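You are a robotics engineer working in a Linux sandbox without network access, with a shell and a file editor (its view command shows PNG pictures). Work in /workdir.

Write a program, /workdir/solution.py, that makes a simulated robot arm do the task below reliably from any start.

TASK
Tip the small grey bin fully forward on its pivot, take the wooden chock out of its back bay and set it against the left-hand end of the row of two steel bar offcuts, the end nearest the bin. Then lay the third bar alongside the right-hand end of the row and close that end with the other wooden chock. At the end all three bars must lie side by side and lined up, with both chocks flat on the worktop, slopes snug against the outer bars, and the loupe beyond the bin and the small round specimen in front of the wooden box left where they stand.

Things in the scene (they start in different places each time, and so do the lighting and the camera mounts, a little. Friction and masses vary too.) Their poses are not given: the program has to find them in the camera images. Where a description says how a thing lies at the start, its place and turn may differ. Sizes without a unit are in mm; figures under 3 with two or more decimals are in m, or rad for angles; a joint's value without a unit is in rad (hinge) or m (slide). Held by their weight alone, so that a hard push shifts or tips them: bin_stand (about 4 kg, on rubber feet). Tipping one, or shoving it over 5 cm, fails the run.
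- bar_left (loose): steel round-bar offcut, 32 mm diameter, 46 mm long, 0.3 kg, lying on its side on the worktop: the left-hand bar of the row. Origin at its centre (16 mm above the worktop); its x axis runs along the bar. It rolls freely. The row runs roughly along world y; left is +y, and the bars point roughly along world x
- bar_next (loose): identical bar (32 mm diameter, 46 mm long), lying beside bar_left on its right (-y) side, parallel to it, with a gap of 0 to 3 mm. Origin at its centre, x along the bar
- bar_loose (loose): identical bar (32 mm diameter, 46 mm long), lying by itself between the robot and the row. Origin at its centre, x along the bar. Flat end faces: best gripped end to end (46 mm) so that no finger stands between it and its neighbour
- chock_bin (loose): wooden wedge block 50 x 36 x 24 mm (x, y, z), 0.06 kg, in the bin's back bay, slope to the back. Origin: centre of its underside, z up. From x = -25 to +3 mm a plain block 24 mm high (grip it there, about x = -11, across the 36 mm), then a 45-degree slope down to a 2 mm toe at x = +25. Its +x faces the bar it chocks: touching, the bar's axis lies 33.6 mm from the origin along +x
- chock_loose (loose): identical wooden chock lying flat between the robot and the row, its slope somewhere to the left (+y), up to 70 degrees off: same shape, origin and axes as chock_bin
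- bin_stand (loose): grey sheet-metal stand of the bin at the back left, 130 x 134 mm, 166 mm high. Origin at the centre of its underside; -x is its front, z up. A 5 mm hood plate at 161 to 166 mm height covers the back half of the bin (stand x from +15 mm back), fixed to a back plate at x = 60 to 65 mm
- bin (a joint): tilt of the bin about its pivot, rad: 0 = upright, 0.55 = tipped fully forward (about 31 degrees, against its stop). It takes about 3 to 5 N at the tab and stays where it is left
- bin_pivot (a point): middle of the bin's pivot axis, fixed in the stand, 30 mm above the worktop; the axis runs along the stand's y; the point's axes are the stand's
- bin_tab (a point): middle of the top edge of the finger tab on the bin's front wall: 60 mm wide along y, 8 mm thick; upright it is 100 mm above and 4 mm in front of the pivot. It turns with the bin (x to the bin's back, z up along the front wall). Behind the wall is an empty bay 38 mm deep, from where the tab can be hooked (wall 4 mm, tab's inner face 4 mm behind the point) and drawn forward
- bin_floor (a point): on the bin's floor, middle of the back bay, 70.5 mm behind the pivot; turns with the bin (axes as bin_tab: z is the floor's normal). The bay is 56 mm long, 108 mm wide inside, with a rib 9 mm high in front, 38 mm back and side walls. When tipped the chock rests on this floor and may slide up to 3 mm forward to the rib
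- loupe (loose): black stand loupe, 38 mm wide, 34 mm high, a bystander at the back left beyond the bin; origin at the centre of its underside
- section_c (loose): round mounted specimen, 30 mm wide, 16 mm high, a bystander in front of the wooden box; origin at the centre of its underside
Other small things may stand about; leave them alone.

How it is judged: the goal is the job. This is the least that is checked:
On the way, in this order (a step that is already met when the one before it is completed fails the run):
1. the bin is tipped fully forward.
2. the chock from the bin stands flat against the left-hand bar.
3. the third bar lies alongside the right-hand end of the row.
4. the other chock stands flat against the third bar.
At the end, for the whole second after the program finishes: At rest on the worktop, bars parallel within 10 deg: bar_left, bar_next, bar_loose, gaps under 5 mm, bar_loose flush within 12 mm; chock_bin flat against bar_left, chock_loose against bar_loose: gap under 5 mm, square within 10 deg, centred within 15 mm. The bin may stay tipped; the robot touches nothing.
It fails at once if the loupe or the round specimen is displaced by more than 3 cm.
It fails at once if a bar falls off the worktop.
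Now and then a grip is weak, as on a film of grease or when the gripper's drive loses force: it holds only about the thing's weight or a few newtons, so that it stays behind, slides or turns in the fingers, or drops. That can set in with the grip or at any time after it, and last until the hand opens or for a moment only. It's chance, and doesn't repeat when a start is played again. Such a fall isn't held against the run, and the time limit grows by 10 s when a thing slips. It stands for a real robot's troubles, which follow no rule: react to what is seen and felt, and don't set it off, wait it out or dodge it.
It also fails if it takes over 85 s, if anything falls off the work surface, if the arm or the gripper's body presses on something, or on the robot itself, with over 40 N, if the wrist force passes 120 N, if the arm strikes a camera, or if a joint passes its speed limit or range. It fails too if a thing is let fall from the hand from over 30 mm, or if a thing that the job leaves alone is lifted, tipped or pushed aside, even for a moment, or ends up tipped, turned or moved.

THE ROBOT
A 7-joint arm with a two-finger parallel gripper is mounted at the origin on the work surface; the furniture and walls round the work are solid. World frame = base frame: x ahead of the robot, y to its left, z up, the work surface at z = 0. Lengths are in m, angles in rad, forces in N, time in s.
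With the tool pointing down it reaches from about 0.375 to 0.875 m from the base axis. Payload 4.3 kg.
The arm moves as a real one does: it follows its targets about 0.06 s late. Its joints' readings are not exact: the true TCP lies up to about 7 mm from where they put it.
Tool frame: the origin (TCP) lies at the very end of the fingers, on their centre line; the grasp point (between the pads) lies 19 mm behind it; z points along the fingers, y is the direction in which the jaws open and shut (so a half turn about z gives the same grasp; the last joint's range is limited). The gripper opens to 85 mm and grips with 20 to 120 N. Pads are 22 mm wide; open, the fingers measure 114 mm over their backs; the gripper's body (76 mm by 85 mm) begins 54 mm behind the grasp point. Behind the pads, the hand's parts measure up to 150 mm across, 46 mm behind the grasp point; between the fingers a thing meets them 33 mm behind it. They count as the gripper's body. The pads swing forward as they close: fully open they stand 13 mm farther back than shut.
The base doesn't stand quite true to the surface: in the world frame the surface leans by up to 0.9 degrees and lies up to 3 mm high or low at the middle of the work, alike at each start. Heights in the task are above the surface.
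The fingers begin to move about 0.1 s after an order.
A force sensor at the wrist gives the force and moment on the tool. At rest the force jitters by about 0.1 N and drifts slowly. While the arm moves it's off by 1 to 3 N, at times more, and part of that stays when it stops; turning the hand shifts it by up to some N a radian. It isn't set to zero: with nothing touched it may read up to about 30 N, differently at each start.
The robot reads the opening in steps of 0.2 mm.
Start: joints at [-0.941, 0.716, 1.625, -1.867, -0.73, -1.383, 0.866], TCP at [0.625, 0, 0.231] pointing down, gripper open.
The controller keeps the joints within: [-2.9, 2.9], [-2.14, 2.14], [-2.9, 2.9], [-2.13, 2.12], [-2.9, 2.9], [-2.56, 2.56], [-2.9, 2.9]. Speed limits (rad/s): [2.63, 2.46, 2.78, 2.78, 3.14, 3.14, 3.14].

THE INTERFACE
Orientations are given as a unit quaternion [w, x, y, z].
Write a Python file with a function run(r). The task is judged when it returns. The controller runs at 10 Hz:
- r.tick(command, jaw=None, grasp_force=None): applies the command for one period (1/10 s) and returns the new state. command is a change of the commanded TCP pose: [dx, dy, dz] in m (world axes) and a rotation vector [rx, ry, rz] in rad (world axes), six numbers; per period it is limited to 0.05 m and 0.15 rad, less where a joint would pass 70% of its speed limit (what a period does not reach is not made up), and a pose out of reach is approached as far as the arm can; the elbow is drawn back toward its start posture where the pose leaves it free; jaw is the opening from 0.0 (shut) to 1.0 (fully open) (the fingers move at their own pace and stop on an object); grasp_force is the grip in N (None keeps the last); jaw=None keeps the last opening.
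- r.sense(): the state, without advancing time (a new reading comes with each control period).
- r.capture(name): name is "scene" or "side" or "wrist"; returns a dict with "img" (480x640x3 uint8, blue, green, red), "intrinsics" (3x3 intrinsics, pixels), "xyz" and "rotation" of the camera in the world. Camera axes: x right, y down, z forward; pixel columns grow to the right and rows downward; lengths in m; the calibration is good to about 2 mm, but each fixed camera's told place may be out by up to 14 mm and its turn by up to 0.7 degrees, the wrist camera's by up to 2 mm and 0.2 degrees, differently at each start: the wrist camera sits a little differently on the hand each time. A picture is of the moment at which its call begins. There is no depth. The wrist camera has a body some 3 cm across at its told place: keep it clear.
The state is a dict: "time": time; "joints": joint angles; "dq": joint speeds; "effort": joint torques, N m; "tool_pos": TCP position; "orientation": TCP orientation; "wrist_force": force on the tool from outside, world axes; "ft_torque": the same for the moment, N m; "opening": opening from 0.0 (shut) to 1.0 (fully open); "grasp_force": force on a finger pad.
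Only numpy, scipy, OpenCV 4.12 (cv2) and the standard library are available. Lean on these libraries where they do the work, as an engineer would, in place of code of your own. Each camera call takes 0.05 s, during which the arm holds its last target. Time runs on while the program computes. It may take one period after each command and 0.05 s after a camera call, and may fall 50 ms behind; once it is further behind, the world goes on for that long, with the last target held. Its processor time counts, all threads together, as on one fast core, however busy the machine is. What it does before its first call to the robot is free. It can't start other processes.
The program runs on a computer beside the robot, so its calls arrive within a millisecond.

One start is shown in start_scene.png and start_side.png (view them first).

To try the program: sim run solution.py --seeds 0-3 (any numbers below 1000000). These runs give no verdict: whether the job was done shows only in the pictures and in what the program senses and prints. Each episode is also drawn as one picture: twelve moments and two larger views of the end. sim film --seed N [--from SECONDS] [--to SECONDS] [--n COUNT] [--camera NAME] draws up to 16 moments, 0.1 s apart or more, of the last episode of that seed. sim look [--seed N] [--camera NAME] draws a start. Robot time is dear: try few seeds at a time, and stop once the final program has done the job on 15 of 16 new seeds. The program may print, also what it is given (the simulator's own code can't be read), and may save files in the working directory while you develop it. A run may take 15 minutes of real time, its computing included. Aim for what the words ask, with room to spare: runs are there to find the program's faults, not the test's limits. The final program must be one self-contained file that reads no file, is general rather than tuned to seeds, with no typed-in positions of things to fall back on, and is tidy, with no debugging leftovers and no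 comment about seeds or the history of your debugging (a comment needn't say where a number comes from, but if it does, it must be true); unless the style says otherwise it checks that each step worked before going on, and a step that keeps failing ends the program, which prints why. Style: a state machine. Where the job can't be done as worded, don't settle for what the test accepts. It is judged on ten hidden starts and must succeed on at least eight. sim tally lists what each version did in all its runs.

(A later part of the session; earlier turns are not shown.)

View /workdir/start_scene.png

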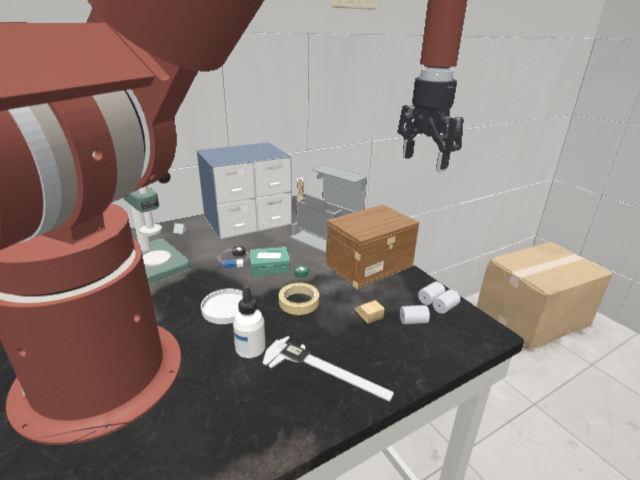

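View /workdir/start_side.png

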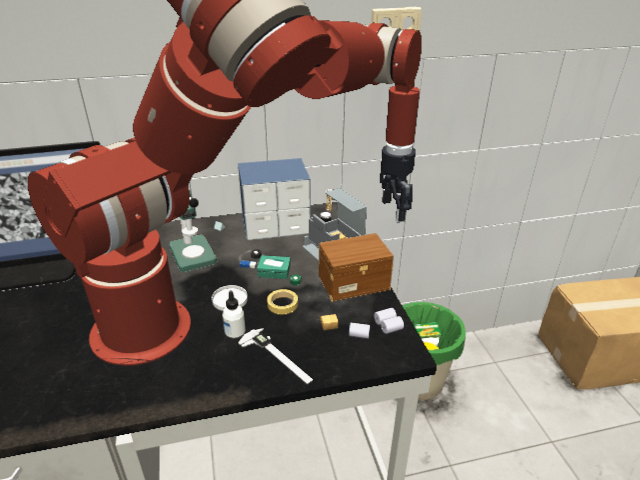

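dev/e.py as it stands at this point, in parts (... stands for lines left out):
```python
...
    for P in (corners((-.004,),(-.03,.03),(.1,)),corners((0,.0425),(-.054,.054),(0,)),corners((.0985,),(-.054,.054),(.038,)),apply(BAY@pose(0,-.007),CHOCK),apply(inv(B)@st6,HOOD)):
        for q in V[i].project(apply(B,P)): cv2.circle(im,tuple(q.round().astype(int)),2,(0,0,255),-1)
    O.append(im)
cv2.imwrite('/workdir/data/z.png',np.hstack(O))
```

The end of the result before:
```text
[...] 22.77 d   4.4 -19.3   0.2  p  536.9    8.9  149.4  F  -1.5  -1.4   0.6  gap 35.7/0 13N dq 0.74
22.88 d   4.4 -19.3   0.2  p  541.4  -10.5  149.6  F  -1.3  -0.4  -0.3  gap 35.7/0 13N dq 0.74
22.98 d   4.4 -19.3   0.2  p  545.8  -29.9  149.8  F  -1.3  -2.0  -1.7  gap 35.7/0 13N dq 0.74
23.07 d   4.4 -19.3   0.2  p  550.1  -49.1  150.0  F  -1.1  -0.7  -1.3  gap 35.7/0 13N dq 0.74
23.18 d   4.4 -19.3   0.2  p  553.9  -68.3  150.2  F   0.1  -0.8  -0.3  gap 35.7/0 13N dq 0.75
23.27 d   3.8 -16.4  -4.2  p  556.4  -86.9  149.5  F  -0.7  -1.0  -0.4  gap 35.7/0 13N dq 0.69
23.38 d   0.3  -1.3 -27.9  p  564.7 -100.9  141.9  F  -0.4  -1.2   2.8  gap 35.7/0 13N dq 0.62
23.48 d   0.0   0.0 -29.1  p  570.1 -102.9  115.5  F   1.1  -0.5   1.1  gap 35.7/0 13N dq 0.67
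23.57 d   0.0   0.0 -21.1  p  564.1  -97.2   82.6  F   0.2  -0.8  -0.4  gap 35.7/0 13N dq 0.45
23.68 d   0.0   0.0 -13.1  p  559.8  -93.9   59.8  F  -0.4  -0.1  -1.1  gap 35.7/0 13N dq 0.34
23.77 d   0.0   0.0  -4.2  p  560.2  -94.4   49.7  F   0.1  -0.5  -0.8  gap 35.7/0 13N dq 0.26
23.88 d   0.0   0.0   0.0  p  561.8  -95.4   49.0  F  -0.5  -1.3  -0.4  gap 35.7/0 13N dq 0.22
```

```bash
cd /workdir/dev; cat > e.py <<'E'
import sys; sys.path.insert(0,'/workdir')
from u import *
from solution import *
L=load('03327'); c,s=L['shots'][0]; mount=inv(from_quat(s['tool_pos'],s['orientation'])@Arm.FLIP)@from_quat(c['xyz'],c['rotation'])
O=[]
for i in (13,14,15,7,8,10):
    c,s=L['shots'][i]; v=View(c,mount,s['opening']*.085); im=cv2.resize(c['img'][190:440,280:530],None,fx=2.5,fy=2.5,interpolation=cv2.INTER_CUBIC)
    def dot(q,col,r=2): cv2.circle(im,tuple(((q-(280,190)+.5)*2.5).astype(int)),r,col,-1)
    if i>10:
        so=lambda p:[apply(v.hand@pose(*p),BAR)]
        for z in (-.004,0,.003):
            p,sh=v.refine(so,[0.002,0,z],[.005,.003,.005],reaches=(8,4,2.5)); print(i,p,sh)
        for q in v.edges_near(so(p),2.5): dot(q,(0,255,0))
        for q in v.project(so(p)[0]): dot(q,(0,0,255))
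    cv2.drawContours(im,cv2.findContours(cv2.resize(v.hidden[190:440,280:530].astype('u1'),None,fx=2.5,fy=2.5),1,1)[0],-1,(255,0,0))
    O.append(im)
cv2.imwrite('/workdir/data/z.png',np.vstack([np.hstack(O[:3]),np.hstack(O[3:])]))
E
python3 e.py
```

View /workdir/data/z.png

```text
13 [0.0018 0.0004 0.0002] 0.9743589743589743
13 [0.0019 0.0004 0.0003] 1.0
13 [0.0019 0.0004 0.0003] 0.9743589743589743
14 [0.0036 0.0004 0.004 ] 0.8205128205128205
14 [0.0042 0.0012 0.0054] 0.7894736842105263
14 [0.0042 0.0015 0.0054] 0.8461538461538461
15 [0.0019 0.0004 0.0004] 1.0
15 [0.0019 0.0004 0.0004] 1.0
15 [0.002  0.0004 0.0004] 1.0
```

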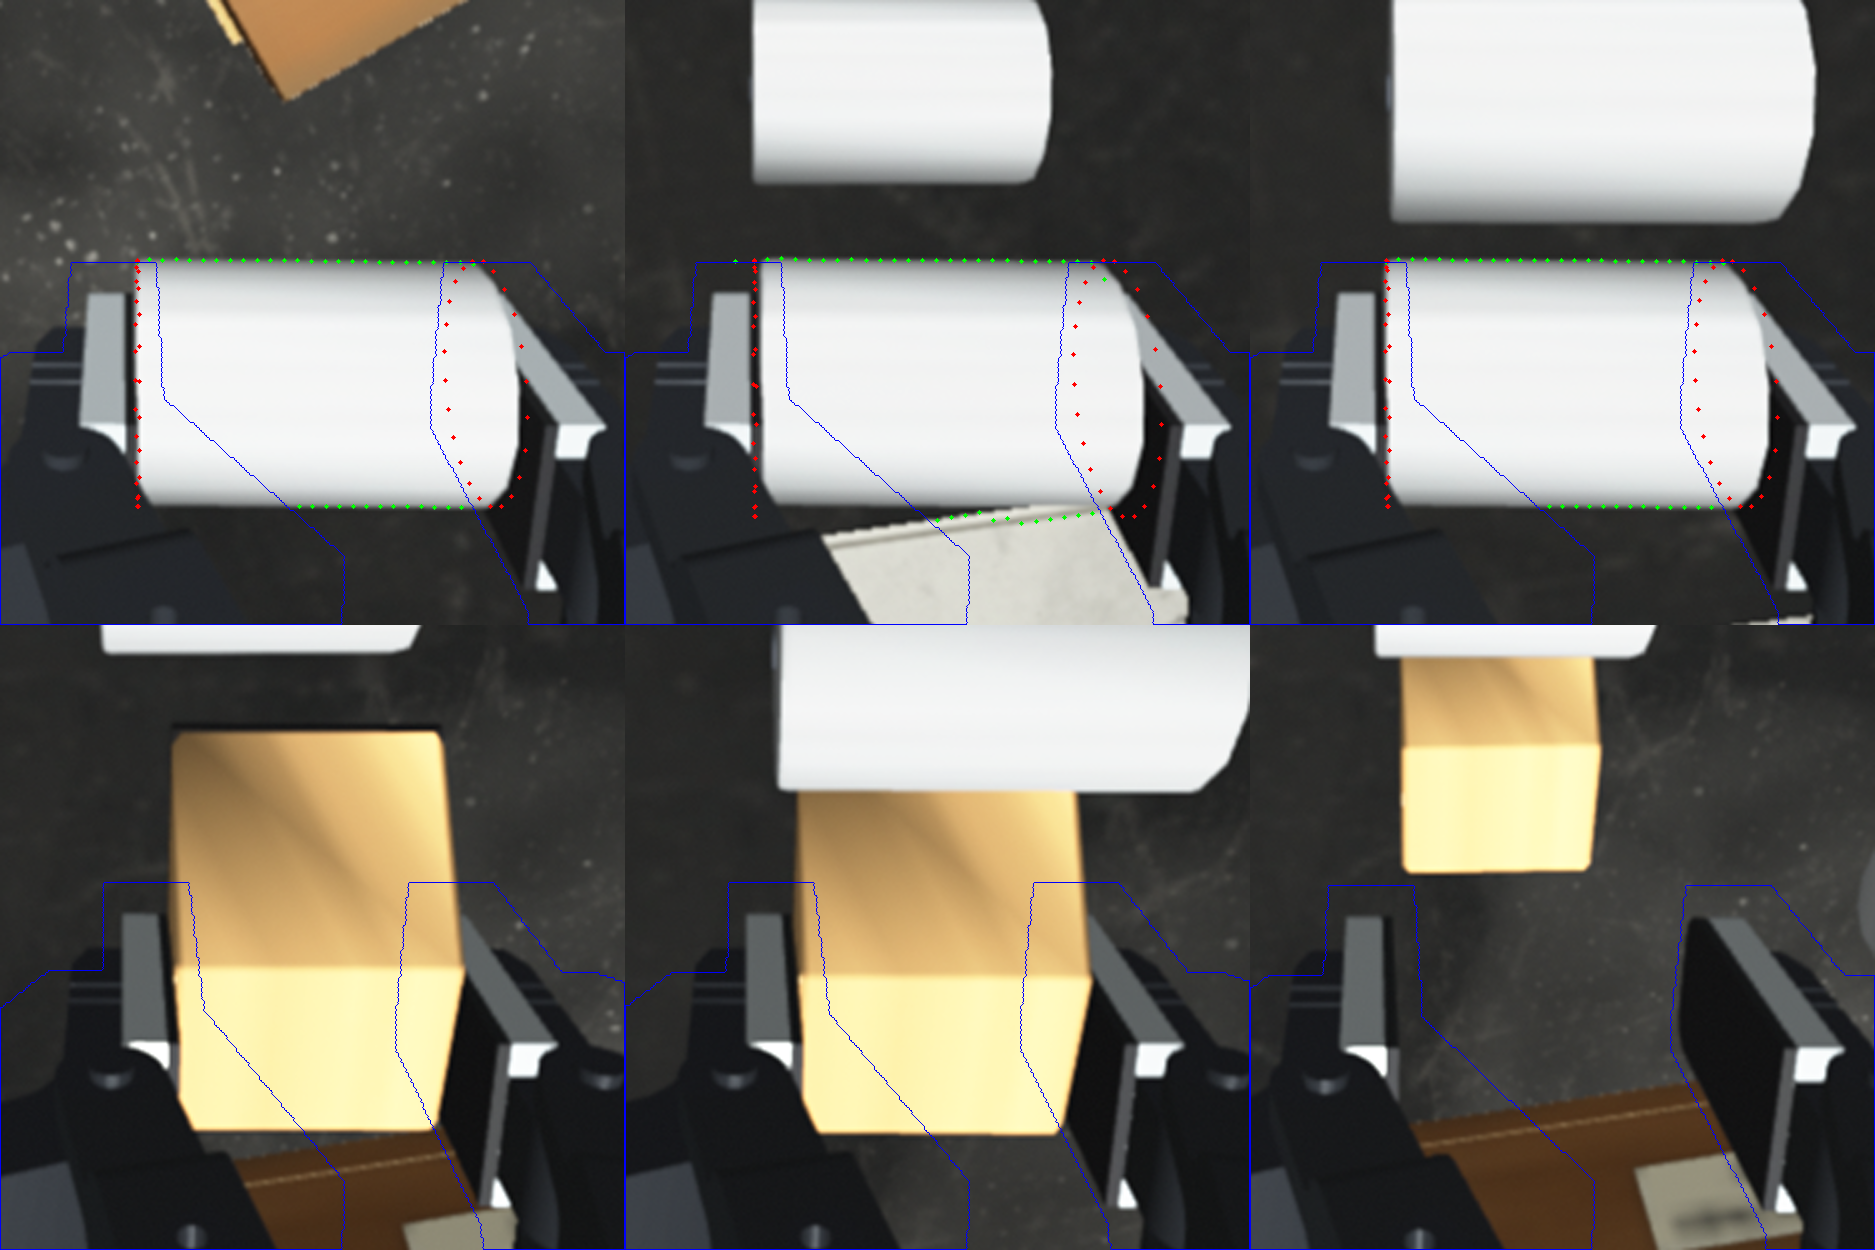

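```bash
cd /workdir; cat > dev/e2.py <<'E'
from ed import *
between("    def path(self","    def advance",'''    def path(self, waypoints, speed, ramp=0.4):
        """Poses, one a period, along the waypoints: corners rounded, ends eased, joints not rushed."""
        points = np.array([coordinates(T) for T in (self.target, *waypoints)])
        points[:, 3] = wrap(points[:, 3] - self.YAW_MIDDLE) + self.YAW_MIDDLE
        legs = np.diff(points, axis=0)
        lengths = np.maximum(norm(legs[:, :3], axis=1), norm(legs[:, 3:], axis=1) * speed / self.TURN_RATE)
        marks = np.r_[0, np.cumsum(lengths + 1e-6)]
        along = np.linspace(0, marks[-1], int(marks[-1] / 0.001) + 2)
        line = np.column_stack([np.interp(along, marks, column) for column in points.T])
        half = min(12, len(line) - 1)
        line = np.pad(line, ((half, half), (0, 0)), "reflect", reflect_type="odd")
        line = uniform_filter1d(line, 2 * half + 1, axis=0)[half:-half]
        travel = norm(np.gradient(line[:, :3], along, axis=0), axis=1) + 1e-3
        done, pace, gain = 0.0, 0.0, speed * self.PERIOD / ramp
        while done < marks[-1]:
            top = min(speed, self.speed_limit() / np.interp(done, along, travel))
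            if self.strain() > 0.5:
                top = min(top, max(0.02, pace * 0.45 / self.strain()))
            braking = np.sqrt(2 * gain / self.PERIOD * (marks[-1] - done) + gain ** 2 / 4) - gain / 2
            pace = min(pace + gain, max(top, pace - 2 * gain), max(braking, 0.004))
            done += pace * self.PERIOD
            yield pose(*(np.interp(done, along, column) for column in line.T))

    def speed_limit(self):
        """With the wrist straight or the elbow folded, small moves of the hand swing the whole arm."""
        joints = self.state["joints"]
        if abs(joints[5]) < 0.3:
            return 0.07
        return 0.13 if joints[3] < -2.112 else np.inf

    def move(self, *waypoints, speed=0.3, rest=1):
        """Go through the waypoints, and make up what the joints' limits held back."""
        goal = waypoints[-1]
        for _ in range(3):
            rushed = False
            for T in self.path(waypoints, speed):
                self.step(T)
                rushed |= self.strain() > 0.72
            self.wait(rest)
            if not rushed and norm(goal[:3, 3] - self.hand[:3, 3]) < 0.009:
                return
            self.wait(8)
            print('        miss %.1f' % self.state['time'], rushed, np.round(coordinates(inv(goal) @ self.hand) * 1000,1), np.round(self.state['joints'],2))
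            if norm(goal[:3, 3] - self.hand[:3, 3]) < 0.002:
                return
            self.target, waypoints, speed = self.hand, [goal], 0.06
        raise Failure("a pose is out of the arm's reach")

''')
sub("    ELBOW_FOLDED = -2.09    # near this limit of joint 4 small moves of the hand swing the whole elbow\n","")
sub("TURN_RATE = 1.25","TURN_RATE = 1.35")
sub("    def advance(self, goal, speed, limit):","    def advance(self, goal, speed, limit, ramp=0.4):")
sub("chain(self.path([goal], speed), [goal])","chain(self.path([goal], speed, ramp), [goal])")
sub("self.jaw, self.squeeze = JAW_SPAN, 40.0","self.jaw, self.squeeze = JAW_SPAN, 35.0")
sub('''        self.pale = (darkest > 105) & (darkest > 0.8 * cv2.max(cv2.max(blue, green), red)) & ~warm
''','''        self.pale = (darkest > 105) & (darkest > 0.8 * cv2.max(cv2.max(blue, green), red)) & ~warm
        self.coloured = warm | (green - red > 35)
''')
sub('''class View:''','''def large_patches(mask, least_area):
    return cv2.drawContours(np.zeros(mask.shape, np.uint8), patches(mask, least_area), -1, 1, -1) > 0


class View:''')
sub("    tip = 0.013 * (gap / JAW_SPAN) ** 2","    tip = 0.002 + 0.013 * (gap / JAW_SPAN) ** 2")
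between("# ---------------------------------------------------------------- the job","def DBG",'''# ---------------------------------------------------------------- the job


@dataclass(eq=False)
class Part:
    """A bar or a chock, and where it was last seen."""
    name: str
    is_bar: bool
    pose: np.ndarray = None

    @property
    def shape(self):
        return BAR if self.is_bar else CHOCK

    @property
    def width(self):
        return BAR_LENGTH if self.is_bar else CHOCK_WIDTH

    @property
    def solid(self):
        return apply(self.pose, self.shape)

    def grasp(self, lean):
        """The hand's pose in the part's frame."""
        return pose(0 if self.is_bar else -0.010, 0, 0.016, pitch=lean) @ pose(z=-0.007)


@dataclass(eq=False)
class Move:
    """Bring a part against a neighbouring bar, or to a fixed spot. facing: +1 if its x is to point left."""
    part: Part
    facing: int
    neighbour: Part = None
    spot: np.ndarray = None

    def goal(self, play=0.0):
        if self.neighbour is None:
            return self.spot
        return beside(self.neighbour.pose, self.facing, self.part.is_bar, play)

    def error(self):
        """The part's gap, offset along the bars and turn, measured from its goal."""
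        T = faced(self.part.pose, self.facing) if self.part.is_bar else self.part.pose
        T = inv(self.goal()) @ T
        return -T[0, 3], T[1, 3], heading(T)

    def done(self, most_gap):
        gap, offset, turn = self.error()
        return abs(gap) < most_gap and abs(offset) < 0.007 and abs(turn) < 0.09


def faced(bar, facing):
    """A bar's pose with x pointing left (+1) or right (-1)."""
    return bar if bar[1, 0] * facing > 0 else bar @ HALF_TURN


def beside(bar, facing, is_bar, play=0.0):
    """The pose of a part that faces a bar and touches it, but for the play."""
    return faced(bar, facing) @ pose(-(2 * BAR_R if is_bar else CHOCK_REACH) - play)


ROW_SURVEY = pose(0.495, -0.16, 0.29)   # where the hand goes to look over each half of the worktop
BIN_SURVEY = pose(0.50, 0.20, 0.27)
BOX_HEIGHT = 0.116
LOOK_HEIGHT = 0.065     # of the hand above a grip, for a close look
CARRY_HEIGHT = 0.04
FINGER_ROOM = 0.009     # between a pad and the part on the way down, where there is room
BIN_LEAN = 0.17         # in the bin the hand leans towards the chock's toe, to keep clear of the box later
TOE_ROOM = 0.012        # a chock comes down this far back, so that its toe misses the bar
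BAR_ROOM = 0.005
PLAY = 0.0005           # left between a part and a neighbour that could roll away
STOP_FORCE = 11.0       # well above what it takes to tilt the bin
MAX_TRIES = 4


class Job:
    """The state machine: each state is a method that returns the next one, None at the end."""

    def __init__(self, robot):
        self.arm = Arm(robot)
        self.bars = [Part(name, True) for name in ("left-hand bar", "next bar", "third bar")]
        self.chocks = [Part(name, False) for name in ("bin's chock", "loose chock")]
        left, middle, right = self.bars
        self.joints = [Move(middle, 1, left), Move(self.chocks[0], -1, left),
                       Move(right, 1, middle), Move(self.chocks[1], 1, right)]
        self.moves = self.joints[1:]    # still to do, the current one first
        self.level = 0.0                # of the worktop round the row
        self.box = np.zeros((0, 2))     # outline of the wooden box on the worktop
        self.stand = None
        self.in_hand = None             # pose of the held part in the hand frame
        self.troubles = Counter()

    def run(self):
        state = self.survey
        while state:
            print(f"{self.arm.state['time']:5.1f} s  {state.__name__}")
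            try:
                state = state()
            except Dropped:
                state = self.again(self.search, f"the {self.moves[0].part.name} slipped from the fingers")

    def again(self, state, reason):
        """Go back to a state, unless the same trouble keeps coming up."""
        self.troubles[reason] += 1
        if self.troubles[reason] >= MAX_TRIES:
            raise Failure(reason)
        print(f"         {reason}; trying again")
        return state

    # -- helpers

    def next_move(self):
        if not self.moves:
            return self.inspect
        return self.find_bin if self.moves[0].part.pose is None else self.pick

    def box_clearance(self, hand, gap):
        """Distance from the wooden box of those parts of the hand that reach below its top."""
        camera = self.arm.mount[:3, 3] + corners(*[(-0.015, 0.015)] * 3)
        solids = [apply(hand, part) for part in (camera, *hand_parts(gap))]
        return min((hull_distance(s[:, :2], self.box).min() for s in solids
                    if len(self.box) and s[:, 2].min() < self.level + BOX_HEIGHT + 0.01), default=1.0)

    def fly(self, goal):
        """Go to a pose by a way that passes above the wooden box."""
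        ends = [raised(T, max(0.0, self.level + BOX_HEIGHT + 0.015 - T[2, 3])) for T in (self.arm.target, goal)]
        near_box = min(self.box_clearance(T, JAW_SPAN) for T in (self.arm.target, goal)) < 0.05
        self.arm.move(*(ends if near_box or distance(*ends) > 0.2 else []), goal)

    def update_bars(self, view, bars):
        """Measure anew the given bars, which lie about where they were. Returns those that were seen."""
        found, seen = find_bars(view, self.level, bars[0].pose, 0.1), []
        for bar in bars:
            T = min(found, key=lambda T: distance(T, bar.pose), default=None)
            if T is not None and distance(T, bar.pose) < 0.018:
                found = [other for other in found if other is not T]
                bar.pose = T
                seen.append(bar)
        return seen

    def update_chock(self, view, chock):
        """Measure anew a chock that stands flat about where it was, its toe perhaps under a bar."""
        view.hide([bar.solid for bar in self.bars])
        flat = pose(*chock.pose[:3, 3], heading(chock.pose))
        found = track(view, view.wood, CHOCK, flat, [0.006, 0.006, 0.002, 0.15, 0, 0])
        if found is not None:
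            chock.pose = found
        return found is not None

    def update_held(self, view, part):
        """Measure how the part sits in the hand. Returns how far it has shifted there, None if unseen."""
        expected = view.hand @ self.in_hand
        if part.is_bar:
            # The far edge of a held bar may have the pale floor behind it; the near one is enough.
            middle = int(view.project(apply(expected, [[0, 0, BAR_R]]))[0, 1])
            hidden = view.hidden.copy()
            view.hidden[middle - 10:] = True
            level = pose(*expected[:3, 3], heading(expected))
            held = track(view, view.pale, BAR, level, [0.001, 0, 0.008, 0, 0, 0], 35)
            view.hidden = hidden
        else:
            held = track(view, view.wood, CHOCK, expected, [0.005, 0.002, 0.004, 0, 0.08, 0], 45)
        if held is None:
            return None
        self.in_hand = inv(view.hand) @ held
        return norm(apply(held, part.shape) - apply(expected, part.shape), axis=1).max()

    def make_room(self, view):
        """Moves that shift the row, if the box leaves the hand no room or the last chock would overhang."""
        floor = large_patches(view.pale, 8000)
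        left, right = (faced(bar.pose, 1) for bar in self.bars[:2])

        def fits(shift):
            first = beside(left @ pose(shift), -1, False, TOE_ROOM)
            last = beside(beside(right @ pose(shift), 1, True), 1, False)
            room = self.box_clearance(first @ self.chocks[0].grasp(BIN_LEAN), CHOCK_WIDTH + FINGER_ROOM)
            return room > 0.01 and not (view.draw([apply(last, CHOCK * (0.7, 1, 0))]) & floor).any()

        shift = next((s for s in sorted(np.arange(-25, 26) * 0.002, key=abs) if fits(s)), None)
        print('shift', shift)
        if shift is None:
            raise Failure("there is no room for the row and both chocks")
        if shift == 0:
            return []
        facing = int(np.sign(shift))
        leader, follower = self.bars[:2][::facing]
        spot = faced(leader.pose, facing) @ pose(abs(shift) + 0.008)
        return [Move(leader, facing, spot=spot), Move(follower, facing, leader)]

    def straddle(self, view, part, grasp):
        """Room for each pad beside the part: less on a side where something else stands close."""
        things = large_patches(view.pale | view.coloured, 150) & ~large_patches(view.pale, 30000)
        rows, columns = np.nonzero((things & ~view.hidden & ~grow(view.draw([part.solid]), 8))[::3, ::3])
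        x, y, _ = apply(inv(grasp), view.onto(3 * np.c_[columns, rows], part.pose[2, 3] + 0.016)).T
        free = [np.min(side * y[(abs(x) < 0.014) & (side * y > 0)], initial=1.0) - part.width / 2
                for side in (1, -1)]
        print('free', free)
        return np.clip((np.array(free) - 0.008) / 2, 0.004, FINGER_ROOM)

    # -- states

    def survey(self):
        """Find the bars, the loose chock, the wooden box and the worktop's edge; plan the moves."""
        tries = sum(self.troubles.values())
        self.arm.move(pose(-0.015 * tries, 0.02 * tries * (-1) ** tries) @ ROW_SURVEY)
        view = self.arm.look()
        bars, chocks = find_bars(view, self.level), find_chocks(view, self.level)
        if len(bars) != 3 or len(chocks) != 1:
            return self.again(self.survey, "three bars and one chock were not found")
        self.level = np.mean([T[2, 3] for T in bars + chocks])
        loose, *row = sorted(bars, key=lambda T: T[0, 3])
        row.sort(key=lambda T: -T[1, 3])
        for part, T in zip((*self.bars, self.chocks[1]), (*row, loose, *chocks)):
            part.pose = T
        box = max(patches(grow(view.box, 1) & ~view.hidden, 3000), key=cv2.contourArea, default=None)
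        if box is not None:
            self.box = view.onto(box[::2, 0], self.level)[:, :2]
        self.moves = self.make_room(view) + self.moves
        return self.next_move()

    def find_bin(self):
        reason = "the bin's stand was not found"
        self.arm.jaw = 0.0
        here = self.arm.target
        self.arm.move(raised(here, max(0, 0.17 - here[2, 3])), pose(0.02 * self.troubles[reason]) @ BIN_SURVEY)
        self.stand = find_stand(self.arm.look())
        return self.again(self.find_bin, reason) if self.stand is None else self.tip_bin

    def tip_bin(self):
        """Hook the shut fingers behind the tab and draw it along its arc until the stop is felt."""
        arm, pivot = self.arm, self.stand @ PIVOT

        def hook(tilt):
            return pivot @ pose(pitch=-tilt) @ pose(z=0.088, pitch=tilt) @ pose(0.011)

        arm.set_jaws(0.0)
        arm.move(raised(hook(-0.12), 0.026), speed=0.2)
        if arm.advance(hook(-0.12), 0.06, 10):
            arm.move(raised(arm.target, 0.05))
            return self.again(self.find_bin, "the fingers did not get behind the tab")
        rest, stopped = arm.force, False
        for tilt in np.r_[np.linspace(-0.08, BIN_STOP - 0.09, 12), BIN_STOP + np.arange(-0.07, 0.12, 0.008)]:
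            arm.step(hook(tilt))
            stopped = (arm.force - rest) @ (pivot @ pose(pitch=-tilt))[:3, 0] > STOP_FORCE
            if stopped:
                break
        tip = apply(inv(pivot) @ arm.hand, (-0.011, 0, 0))
        tilt = np.arctan2(-tip[0], tip[2])
        print('tilt', tilt, stopped, arm.force - rest)
        clear = arm.target @ pose(0.006, 0, 0.003)
        arm.step(clear)
        if not stopped or abs(tilt - BIN_STOP) > 0.08:
            arm.move(raised(clear, 0.06), speed=0.1)
            return self.again(self.find_bin, "the bin's stop was not felt")
        return self.take_from_bin

    def take_from_bin(self):
        arm, chock = self.arm, self.chocks[0]
        opening = CHOCK_WIDTH + 0.015
        arm.move(self.stand @ pose(-0.045, 0, 0.16, pitch=-0.28), speed=0.15)
        arm.jaw = opening
        view = arm.look()
        stand = fit_stand(view, self.stand, (10, 5, 2.5))
        self.stand = self.stand if stand is None else stand
        tipped = self.stand @ PIVOT @ pose(pitch=-BIN_STOP)
        view.hide([apply(self.stand, HOOD), apply(tipped, BACK_WALL)])
        found = track(view, view.wood, CHOCK, tipped @ BAY, [0.002, 0.02, 0.001, 0.1, 0, 0], 60)
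        if found is None:
            return self.again(self.find_bin, "the chock was not found in the tipped bin")
        grasp = found @ chock.grasp(BIN_LEAN)
        up = tipped[:3, 2]
        arm.move(pose(*0.03 * up) @ grasp, speed=0.12)
        if arm.advance(grasp, 0.04, 10) or not arm.grip(CHOCK_WIDTH):
            arm.set_jaws(opening)
            arm.move(pose(*0.06 * up) @ grasp, speed=0.1)
            return self.again(self.take_from_bin, "the chock in the bin was not gripped")
        self.in_hand = inv(arm.hand) @ found
        self.in_hand[1, 3] = 0
        arm.move(pose(*0.07 * up) @ grasp, self.stand @ pose(-0.045, 0, 0.15, pitch=-0.2), speed=0.12, rest=0)
        print('held', self.update_held(arm.look(), chock))
        hover = self.moves[0].goal(TOE_ROOM) @ inv(self.in_hand)
        arm.move(raised(hover, BOX_HEIGHT + 0.02), raised(hover, CARRY_HEIGHT + 0.005), rest=2)
        return self.lower

    def pick(self):
        """Look at the part from close above, then grip it."""
        arm, move = self.arm, self.moves[0]
        part, opening = move.part, move.part.width + 2 * FINGER_ROOM

        def frame():
            return faced(part.pose, move.facing) if part.is_bar else part.pose

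        leans = (0, 0.15, -0.15, 0.3, -0.3, 0.45, -0.45)
        lean = max(leans, key=lambda a: min(self.box_clearance(frame() @ part.grasp(a), opening), 0.015))
        print('lean', lean, self.box_clearance(frame() @ part.grasp(lean), opening))
        arm.jaw = opening
        self.fly(raised(frame() @ part.grasp(lean), LOOK_HEIGHT))
        view = arm.look()
        view.hidden |= grow(large_patches(view.box, 3000), 2)
        if part.is_bar:
            seen = part in self.update_bars(view, [part] + [bar for bar in self.bars if bar is not part])
        else:
            seen = self.update_chock(view, part)
        if not seen:
            return self.again(self.search, f"the {part.name} was not where it had been seen")
        grasp = frame() @ part.grasp(lean)
        left, right = self.straddle(view, part, grasp)
        grasp, arm.jaw = grasp @ pose(y=(left - right) / 2), part.width + left + right
        arm.move(raised(grasp, 0.04), speed=0.08, rest=0)
        if arm.advance(grasp, 0.06 if min(left, right) > 0.006 else 0.02, 10, ramp=0.6) or not arm.grip(part.width):
            arm.set_jaws(part.width + left + right)
            arm.move(raised(grasp, LOOK_HEIGHT), speed=0.1)
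            return self.again(self.pick, f"the {part.name} was not gripped")
        self.in_hand = inv(arm.hand) @ frame()
        self.in_hand[1, 3] = 0
        return self.carry

    def carry(self):
        arm, move = self.arm, self.moves[0]
        start, goal = arm.target, move.goal(BAR_ROOM if move.part.is_bar else TOE_ROOM) @ inv(self.in_hand)
        offset = coordinates(inv(goal) @ start)
        if abs(offset[0]) < 0.06 and abs(offset[1]) < 0.015 and abs(offset[3]) < 0.2:
            arm.move(raised(start, 0.005), raised(goal, 0.005), speed=0.05)
            return self.set_down
        arm.move(raised(start, CARRY_HEIGHT), speed=0.15, rest=0)
        print('held', self.update_held(arm.look(), move.part))
        way = []
        if self.box_clearance(start, arm.gap) < 0.04:
            away = start[:2, 3] - self.box[norm(self.box - start[:2, 3], axis=1).argmin()]
            way.append(pose(*0.04 * away / norm(away)) @ arm.target)
        arm.move(*way, raised(goal, CARRY_HEIGHT), speed=0.22, rest=2)
        return self.lower

    def lower(self):
        """Hovering over the goal: see how the part sits in the hand and where its neighbour lies."""
        arm, move = self.arm, self.moves[0]
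        part, view = move.part, arm.look()

        def underside():
            return apply(view.hand @ self.in_hand, part.shape)[:, 2].min()

        expected = underside()
        print('held', self.update_held(view, part))
        doubt = max(0.0, underside() - expected)
        view.hide([apply(view.hand @ self.in_hand, part.shape)], 6)
        if move.neighbour and not self.update_bars(view, [move.neighbour]):
            return self.again(self.lower, f"the {move.neighbour.name} was not seen")
        hand = move.goal(BAR_ROOM if part.is_bar else TOE_ROOM) @ inv(self.in_hand)
        arm.move(raised(hand, 0.034), raised(hand, 0.006 + doubt), speed=0.06)
        return self.set_down

    def set_down(self):
        """Feel for the worktop, slide the part up to its neighbour and let go."""
        arm, move = self.arm, self.moves[0]
        part = move.part
        planned = arm.target[2, 3]
        touched = arm.advance(raised(arm.target, -0.025), 0.009, 4, ramp=0.1)
        print('touch', touched, arm.hand[2, 3] - planned, coordinates(arm.hand @ self.in_hand))
        arm.step(raised(arm.target, arm.hand[2, 3] + 0.0007 - arm.target[2, 3]))
        if move.neighbour:
            view = arm.look()
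            held = view.hand @ self.in_hand

            def poses(p):
                return held @ pose(*p[:3]), move.neighbour.pose @ pose(*p[3:])

            def solids(p):
                return [apply(T, shape) for T, shape in zip(poses(p), (part.shape, BAR))]

            p, share = view.refine(solids, np.zeros(6), [0.003, 0.003, 0.002] * 2, reaches=(8, 4, 2.5))
            DBG(view, 'pair %s' % p, 0, share, solids(p), poses(p))
            if share > 0.6:
                held, move.neighbour.pose = poses(p)
                self.in_hand = inv(view.hand) @ held
            # The last chock closes up the whole row against the first.
            slack = sum(max(0.0, joint.error()[0]) for joint in self.joints[:3]) if move is self.joints[3] else -PLAY
            print('slack', slack)
            hand = move.goal(-slack) @ inv(self.in_hand)
            hand[2, 3] = arm.target[2, 3]
            arm.advance(hand, 0.014, 15, ramp=0.7)
            arm.wait(2)
        part.pose = arm.hand @ self.in_hand
        arm.set_jaws(part.width + 0.008)
        arm.move(raised(arm.target, 0.025), speed=0.08, rest=0)
        arm.jaw = part.width + 2 * FINGER_ROOM
        arm.move(raised(arm.target, LOOK_HEIGHT - 0.025), speed=0.2)
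        return self.check

    def check(self):
        """See that the part lies where it should."""
        move, view = self.moves[0], self.arm.look()
        part = move.part
        seen = self.update_bars(view, sorted(self.bars, key=lambda bar: distance(bar.pose, part.pose)))
        if not (part in seen if part.is_bar else self.update_chock(view, part)):
            return self.again(self.search, f"the {part.name} was not seen where it was set down")
        print('check', np.array(move.error()) * 1000)
        if not move.done(0.003 if move.neighbour else 0.007):
            return self.again(self.pick, f"the {part.name} is not in its place")
        self.moves.pop(0)
        return self.next_move()

    def search(self):
        self.arm.look()
        self.arm.move(raised(self.arm.target, 0.05))
        self.arm.look()
        raise Failure("dropped")

    def inspect(self):
        """Look over the finished row, and mend whatever is out of place."""
        self.arm.jaw = JAW_SPAN
        self.arm.move(faced(self.bars[1].pose, 1) @ pose(-0.035, 0, 0.15))
        view = self.arm.look()
        seen = self.update_bars(view, self.bars)
        seen += [chock for chock in self.chocks if self.update_chock(view, chock)]
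        print('FINAL', len(seen), [np.round(np.array(j.error()) * 1000, 1) for j in self.joints])
        return None


''')
sub("from dataclasses import","from collections import Counter\nfrom dataclasses import")
E
cd dev; python3 e2.py; cd ..; bash dev/go.sh 0-2; cat data/last.txt; sim tally | tail -2
```

```text
seed 0: ran (64.01 s, 0.16 s of it while the program computed)
  peaks (forces smoothed over 0.04 s; joint_speed as a share of its limit): {'wrist_N': 41.25, 'joint_speed': 0.83}
  printed:
    TAG 04050
      0.1 s  survey
           1 bars 0.96 1.0 [ 0.4562 -0.2048  0.0002  1.3372  0.    ]
           1 bars 0.97 1.0 [ 0.5679 -0.2064  0.0009  1.3988  0.    ] [ 0.5718 -0.1741  0.0009  1.3935  0.    ]
           1 chock [0.62 0.98] 0.97 [ 0.3986 -0.1046 -0.0006  1.9172  0.    ]
    shift 0.012
      1.3 s  pick
    lean 0 0.10992756712096349
           2 bars 0.97 0.93 [ 0.5691 -0.2113  0.0006  1.4108  0.    ] [ 0.573  -0.1781  0.0006  1.3998  0.    ]
    free [np.float64(0.15133161637413142), np.float64(0.977)]
      5.9 s  carry
      6.9 s  set_down
    touch True -0.0054945585869006115 [ 0.5754 -0.1542  0.0005  1.3931 -0.0011  0.0003]
      9.2 s  check
           3 bars 0.98 1.0 [ 0.569  -0.2114  0.001   1.4016  0.    ]
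           3 bars 0.96 1.0 [ 0.5746 -0.1538  0.0008  1.3967  0.    ]
    check [-0.3926  0.8619  3.224 ]
      9.2 s  pick
    lean 0 0.14821617380176322
           4 bars 0.8 0.23 [ 0.5671 -0.3076  0.0001  0.015   0.    ] [ 0.5989 -0.3053  0.0001  0.0112  0.    ]
           4 bars 1.0 0.99 [ 0.569  -0.2103  0.001   1.4065  0.    ]
           4 bars 0.99 1.0 [ 0.5746 -0.1533  0.0006  1.3905  0.    ]
    free [np.float64(0.06103916490223595), np.float64(0.977)]
     12.4 s  carry
     13.4 s  set_down
    touch True -0.004614711398236581 [ 0.5677 -0.19    0.001   1.3891 -0.0013  0.0005]
           5 pair [ 0.0001  0.0008  0.0012 -0.0003 -0.0005  0.0002] 0 0.98 [ 0.5672 -0.1897  0.0019  1.3898 -0.0009] [ 0.575  -0.1537  0.0008  1.3905  0.    ]
    slack -0.0005
     16.8 s  check
           6 bars 0.99 0.99 [ 0.5681 -0.1858  0.0009  1.3919  0.    ] [ 0.5745 -0.1534  0.0009  1.3909  0.    ]
    check [0.943  0.5097 1.057 ]
     16.8 s  find_bin
           7 stand 0 0.96 [ 0.4991  0.216  -0.0038  0.1449  0.    ]
     18.9 s  tip_bin
    tilt 0.533146609194649 True [ 7.758  -0.8486 16.9881]
     23.6 s  take_from_bin
           8 stand 0 0.9 [ 0.5009  0.2144 -0.0022  0.1465  0.    ]
           8 track [-0.0008 -0.0057 -0.0004  0.0095] 0.97 0.95 [ 0.5154  0.2107  0.0623  0.1576 -0.55  ]
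           9 track [ 0.0002  0.0002 -0.0002  0.0302] 0.93 0.94 [ 0.469   0.21    0.1447  0.1427 -0.3398]
    held 0.0011173429849834987
     31.4 s  lower
           10 track [-0.0004 -0.0003 -0.0003 -0.0676] 0.99 1.0 [ 0.5802 -0.1072  0.0445 -1.7506 -0.0684]
    held 0.0028586045115199686
           10 bars 0.99 0.72 [ 0.5779 -0.1513  0.0022  1.3854  0.    ]
           10 bars 0.99 0.86 [ 0.5714 -0.1828  0.0018  1.3883  0.    ]
     32.6 s  set_down
    touch True -0.007224889582135973 [ 0.5866 -0.1065  0.0009 -1.7561 -0.0008 -0.0002]
           11 pair [ 0.0004 -0.      0.0003  0.0006  0.0008 -0.0009] 0 0.96 [ 0.5869 -0.1067  0.001  -1.7561 -0.0002] [ 0.5773 -0.1506  0.0013  1.3854  0.    ]
    slack -0.0005
     36.8 s  check
           12 bars 0.98 1.0 [ 0.5702 -0.1832  0.      1.3895  0.    ] [ 0.5768 -0.1513  0.      1.3862  0.    ]
           12 track [ 0.0005  0.0001 -0.0026  0.0002] 0.99 0.96 [ 0.5838 -0.1175 -0.0002 -1.7558  0.    ]
    check [ 0.967   0.6217 -0.4051]
     36.8 s  pick
    lean 0 0.15910717761269672
           13 bars 0.99 1.0 [ 0.4593 -0.209   0.0008  1.337   0.    ]
    free [np.float64(0.10328130241116565), np.float64(0.977)]
     42.2 s  carry
           14 track [-0.0011 -0.0008] 0.94 1.0 [ 0.4624 -0.2119  0.0435  1.3359  0.    ]
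    held 0.0015798876756327545
     43.9 s  lower
           15 track [-0.0002 -0.0003] 0.96 1.0 [ 0.5662 -0.221   0.0392  1.3882  0.    ]
    held 0.0005134597130865904
           15 bars 0.97 1.0 [ 0.569  -0.1866  0.0012  1.3929  0.    ] [ 0.5754 -0.1551  0.0012  1.3874  0.    ]
     45.0 s  set_down
    touch True -0.008073083048618864 [ 0.5627 -0.223  -0.0009  1.393  -0.0006 -0.0004]
           16 pair [-0.0004  0.0003  0.001   0.0006  0.      0.0004] 0 0.88 [ 0.5624 -0.2234  0.0001  1.3936 -0.0002] [ 0.5691 -0.186   0.0016  1.3929  0.    ]
    slack -0.0005
     48.9 s  check
           17 bars 0.98 1.0 [ 0.5635 -0.2166  0.0005  1.389   0.    ] [ 0.5691 -0.1843  0.0005  1.3913  0.    ] [ 0.5755 -0.1526  0.0005  1.39    0.    ]
    check [ 0.7631 -0.218  -2.2837]
     48.9 s  pick
    lean 0 0.051565609448034094
            miss 51.1 True [ -4.3  -4.1  -1.1 -18.9  -4.    4.2] [-0.13  0.53 -0.05 -2.13  0.06 -0.49 -2.12]
           18 track [-0.0072 -0.0045  0.0001  0.0018] 0.99 0.97 [ 0.4053 -0.1098 -0.0005  1.919   0.    ]
    free [np.float64(0.08397738297106959), np.float64(0.982)]
     54.2 s  carry
           19 track [-0.0003  0.0002  0.0005 -0.0234] 0.98 0.98 [ 0.4087 -0.1106  0.0428  1.9182 -0.0193]
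    held 0.001153425879703951
     56.4 s  lower
           20 track [ 0.0002  0.0001  0.0001 -0.0257] 0.98 0.94 [ 0.5582 -0.2648  0.0396  1.3843 -0.0469]
    held 0.0007708904346272301
           20 bars 0.99 0.81 [ 0.5645 -0.215   0.0027  1.3934  0.    ]
           20 bars 0.86 0.87 [ 0.57   -0.1838  0.0024  1.3821  0.    ]
     57.5 s  set_down
    touch True -0.007068524090105121 [ 0.5567 -0.2601  0.0016  1.3934  0.0008 -0.0008]
           21 pair [ 0.0007  0.0001  0.0007 -0.0005  0.0005 -0.0003] 0 0.88 [ 0.5568 -0.2595  0.0019  1.394   0.0008] [ 0.564  -0.2154  0.0025  1.3934  0.    ]
    slack 0.0027668564975801
     61.9 s  check
           22 bars 0.97 1.0 [ 0.5644 -0.2103  0.0009  1.3915  0.    ] [ 0.57   -0.1785  0.0009  1.3842  0.    ] [ 0.5767 -0.1459  0.0009  1.3797  0.    ]
           22 track [ 0.0014  0.0002 -0.0014  0.0051] 0.99 0.92 [ 0.5585 -0.2443  0.0019  1.3985  0.    ]
    check [ 0.8486 -0.2881  7.0326]
     61.9 s  inspect
           23 bars 0.97 1.0 [ 0.564  -0.2098  0.0011  1.3929  0.    ] [ 0.5694 -0.1783  0.0011  1.3888  0.    ] [ 0.5758 -0.1468  0.0011  1.3912  0.    ]
           23 track [-0.0041 -0.0016 -0.0003  0.003 ] 0.98 1.0 [ 0.5829 -0.1131 -0.0006 -1.7529  0.    ]
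           23 track [-0.0007  0.0004 -0.0002 -0.0166] 0.97 0.92 [ 0.5581 -0.2449  0.0017  1.382   0.    ]
    FINAL 5 [array([ 0.2,  0.6, -2.4]), array([ 0.7,  1. , -2.5]), array([-0.1, -0.3,  4.1]), array([  2. ,  -0.4, -10.9])]
seed 1: stopped at 43.31 s: the force at the wrist passed 120 N (43.31 s)
  peaks (forces smoothed over 0.04 s; joint_speed as a share of its limit): {'wrist_N': 121.48, 'joint_speed': 0.48}
  printed:
    TAG 06011
      0.1 s  survey
           1 bars 0.97 1.0 [ 0.4195 -0.0399 -0.0011  1.187   0.    ]
           1 bars 0.98 1.0 [ 0.5666 -0.1016  0.0005  1.7225  0.    ] [ 0.5626 -0.0689  0.0005  1.724   0.    ]
           1 chock [0.71 0.97] 0.76 [ 0.4732 -0.178  -0.0017  2.74    0.    ]
    shift -0.03
      1.3 s  pick
    lean 0 0.05574017525043892
           2 bars 0.98 1.0 [ 0.5712 -0.1046  0.0001  1.7187  0.    ] [ 0.5672 -0.0712  0.0001  1.7194  0.    ]
    free [np.float64(0.05719446978978251), np.float64(0.977)]
      5.8 s  carry
      7.0 s  set_down
    touch True -0.005142820891276656 [ 0.5719 -0.14    0.0003 -1.4199 -0.0017 -0.0018]
      9.3 s  check
           3 bars 0.99 1.0 [ 0.5669 -0.0704 -0.0003  1.7224  0.    ]
           3 bars 0.99 1.0 [ 0.5741 -0.1385 -0.0006  1.7103  0.    ]
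    check [  0.3556   1.86   -12.2007]
      9.3 s  pick
    lean 0 0.026138545844570968
           4 bars 0.99 1.0 [ 0.5668 -0.071  -0.0013  1.7176  0.    ]
           4 bars 0.97 1.0 [ 0.5741 -0.1397 -0.0013  1.7172  0.    ]
    free [np.float64(0.06031494232104031), np.float64(0.977)]
     13.0 s  carry
     14.2 s  set_down
    touch True -0.004566659369028508 [ 0.5679 -0.1042 -0.0009 -1.4261 -0.001  -0.0022]
           5 pair [ 0.      0.0018  0.0003 -0.     -0.0004  0.0011] 0 0.99 [ 0.5701 -0.1039 -0.0007 -1.4254 -0.0018] [ 0.5744 -0.1397 -0.0002  1.7172  0.    ]
    slack -0.0005
     17.6 s  check
           6 bars 0.98 1.0 [ 0.5743 -0.1392 -0.0007  1.7096  0.    ] [ 0.5707 -0.1059 -0.0007  1.7033  0.    ]
    check [ 1.5414  1.0885 -6.337 ]
     17.6 s  find_bin
           7 stand 0 0.93 [ 0.5373  0.2154 -0.0045  0.3076  0.    ]
     19.6 s  tip_bin
    tilt 0.5403753929966144 True [12.8765  1.8398  2.9543]
     24.2 s  take_from_bin
           8 stand 0 0.93 [ 0.5385  0.214  -0.003   0.308   0.    ]
           8 track [-0.0009  0.0032 -0.      0.0166] 0.98 0.93 [ 0.5505  0.2212  0.0617  0.3275 -0.5499]
           9 track [0.0007 0.0021 0.0003 0.0169] 0.96 0.94 [ 0.5071  0.207   0.1446  0.3061 -0.3523]
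    held 0.0024859064521375453
     31.9 s  lower
           10 track [ 0.0029 -0.      0.0099  0.0335] 0.96 0.68 [ 0.5627 -0.0626  0.0532 -1.4381  0.0341]
    held 0.01137156538413599
           10 bars 0.99 0.7 [ 0.5719 -0.1061  0.0007  1.703   0.    ]
           10 bars 0.99 0.89 [ 0.5753 -0.1377  0.0011  1.7053  0.    ]
     33.1 s  set_down
    touch True -0.0054589964626159705 [ 0.5661 -0.0609  0.0103 -1.4385 -0.0008 -0.0004]
           11 pair [-0.      0.0001  0.0012 -0.0015  0.0007 -0.0007] 0 0.64 [ 0.5665 -0.0609  0.0114 -1.4387 -0.0008] [ 0.5714 -0.1077  0.      1.703   0.    ]
    slack -0.0005
     37.2 s  check
           12 bars 0.98 1.0 [ 0.5749 -0.1401  0.      1.7128  0.    ] [ 0.5715 -0.1075  0.      1.7084  0.    ]
           12 track [ 0.0039 -0.0002 -0.0005 -0.0221] 0.89 0.64 [ 0.5674 -0.0776  0.0121 -1.4605  0.    ]
    check [ -3.4303   0.0287 -27.2947]
             the bin's chock is not in its place; trying again
     37.2 s  pick
    lean 0 0.025731008822395166
           13 track [-0.0003 -0.      0.0001  0.0023] 0.89 0.63 [ 0.5673 -0.0773  0.0122 -1.4582  0.    ]
    free [np.float64(0.00528785653960075), np.float64(0.006214998060178018)]
     42.0 s  carry
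     42.9 s  set_down
    touch True -4.009930841122021e-05 [ 0.5681 -0.0642  0.005  -1.4332 -0.0047  0.0042]
seed 2: ran (14.87 s, 0.12 s of it while the program computed)
  peaks (forces smoothed over 0.04 s; joint_speed as a share of its limit): {'wrist_N': 15.74, 'joint_speed': 0.48}
  printed:
    TAG 03327
      0.1 s  survey
           1 bars 0.93 0.89 [ 0.4587 -0.0586 -0.001   1.0929  0.    ]
           1 bars 0.97 1.0 [ 0.5493 -0.1821  0.0009  1.404   0.    ] [ 0.5537 -0.1497  0.0009  1.4125  0.    ]
           1 chock [0.72 0.97] 1.0 [ 0.4446 -0.2286 -0.0001  2.2358  0.    ]
    shift 0.0
      1.3 s  find_bin
           2 stand 0 0.92 [ 0.5359  0.2139 -0.0044  0.1881  0.    ]
      3.9 s  tip_bin
    tilt 0.52741554095131 True [12.7679 -0.1656  2.4824]
      8.2 s  take_from_bin
           3 stand 0 0.92 [ 0.5377  0.2127 -0.0033  0.1908  0.    ]
           3 track [-0.0014  0.0015 -0.0008  0.0059] 0.99 0.76 [ 0.5508  0.2167  0.0606  0.1977 -0.55  ]
             the bin's chock slipped from the fingers; trying again
     12.6 s  search
    Stopped: dropped.
seed 0 drawn, picture: /workdir/pics/film_10_0.png
seed 1 drawn, picture: /workdir/pics/film_10_1.png
seed 2 drawn, picture: /workdir/pics/film_10_2.png
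3 run
version 6, dev/t.py: 3 runs, on seeds 0-2; peak wrist force 122 N, highest fall 0 mm, largest shift of a thing to be left alone 0 mm
The program as it stands hasn't run.
```

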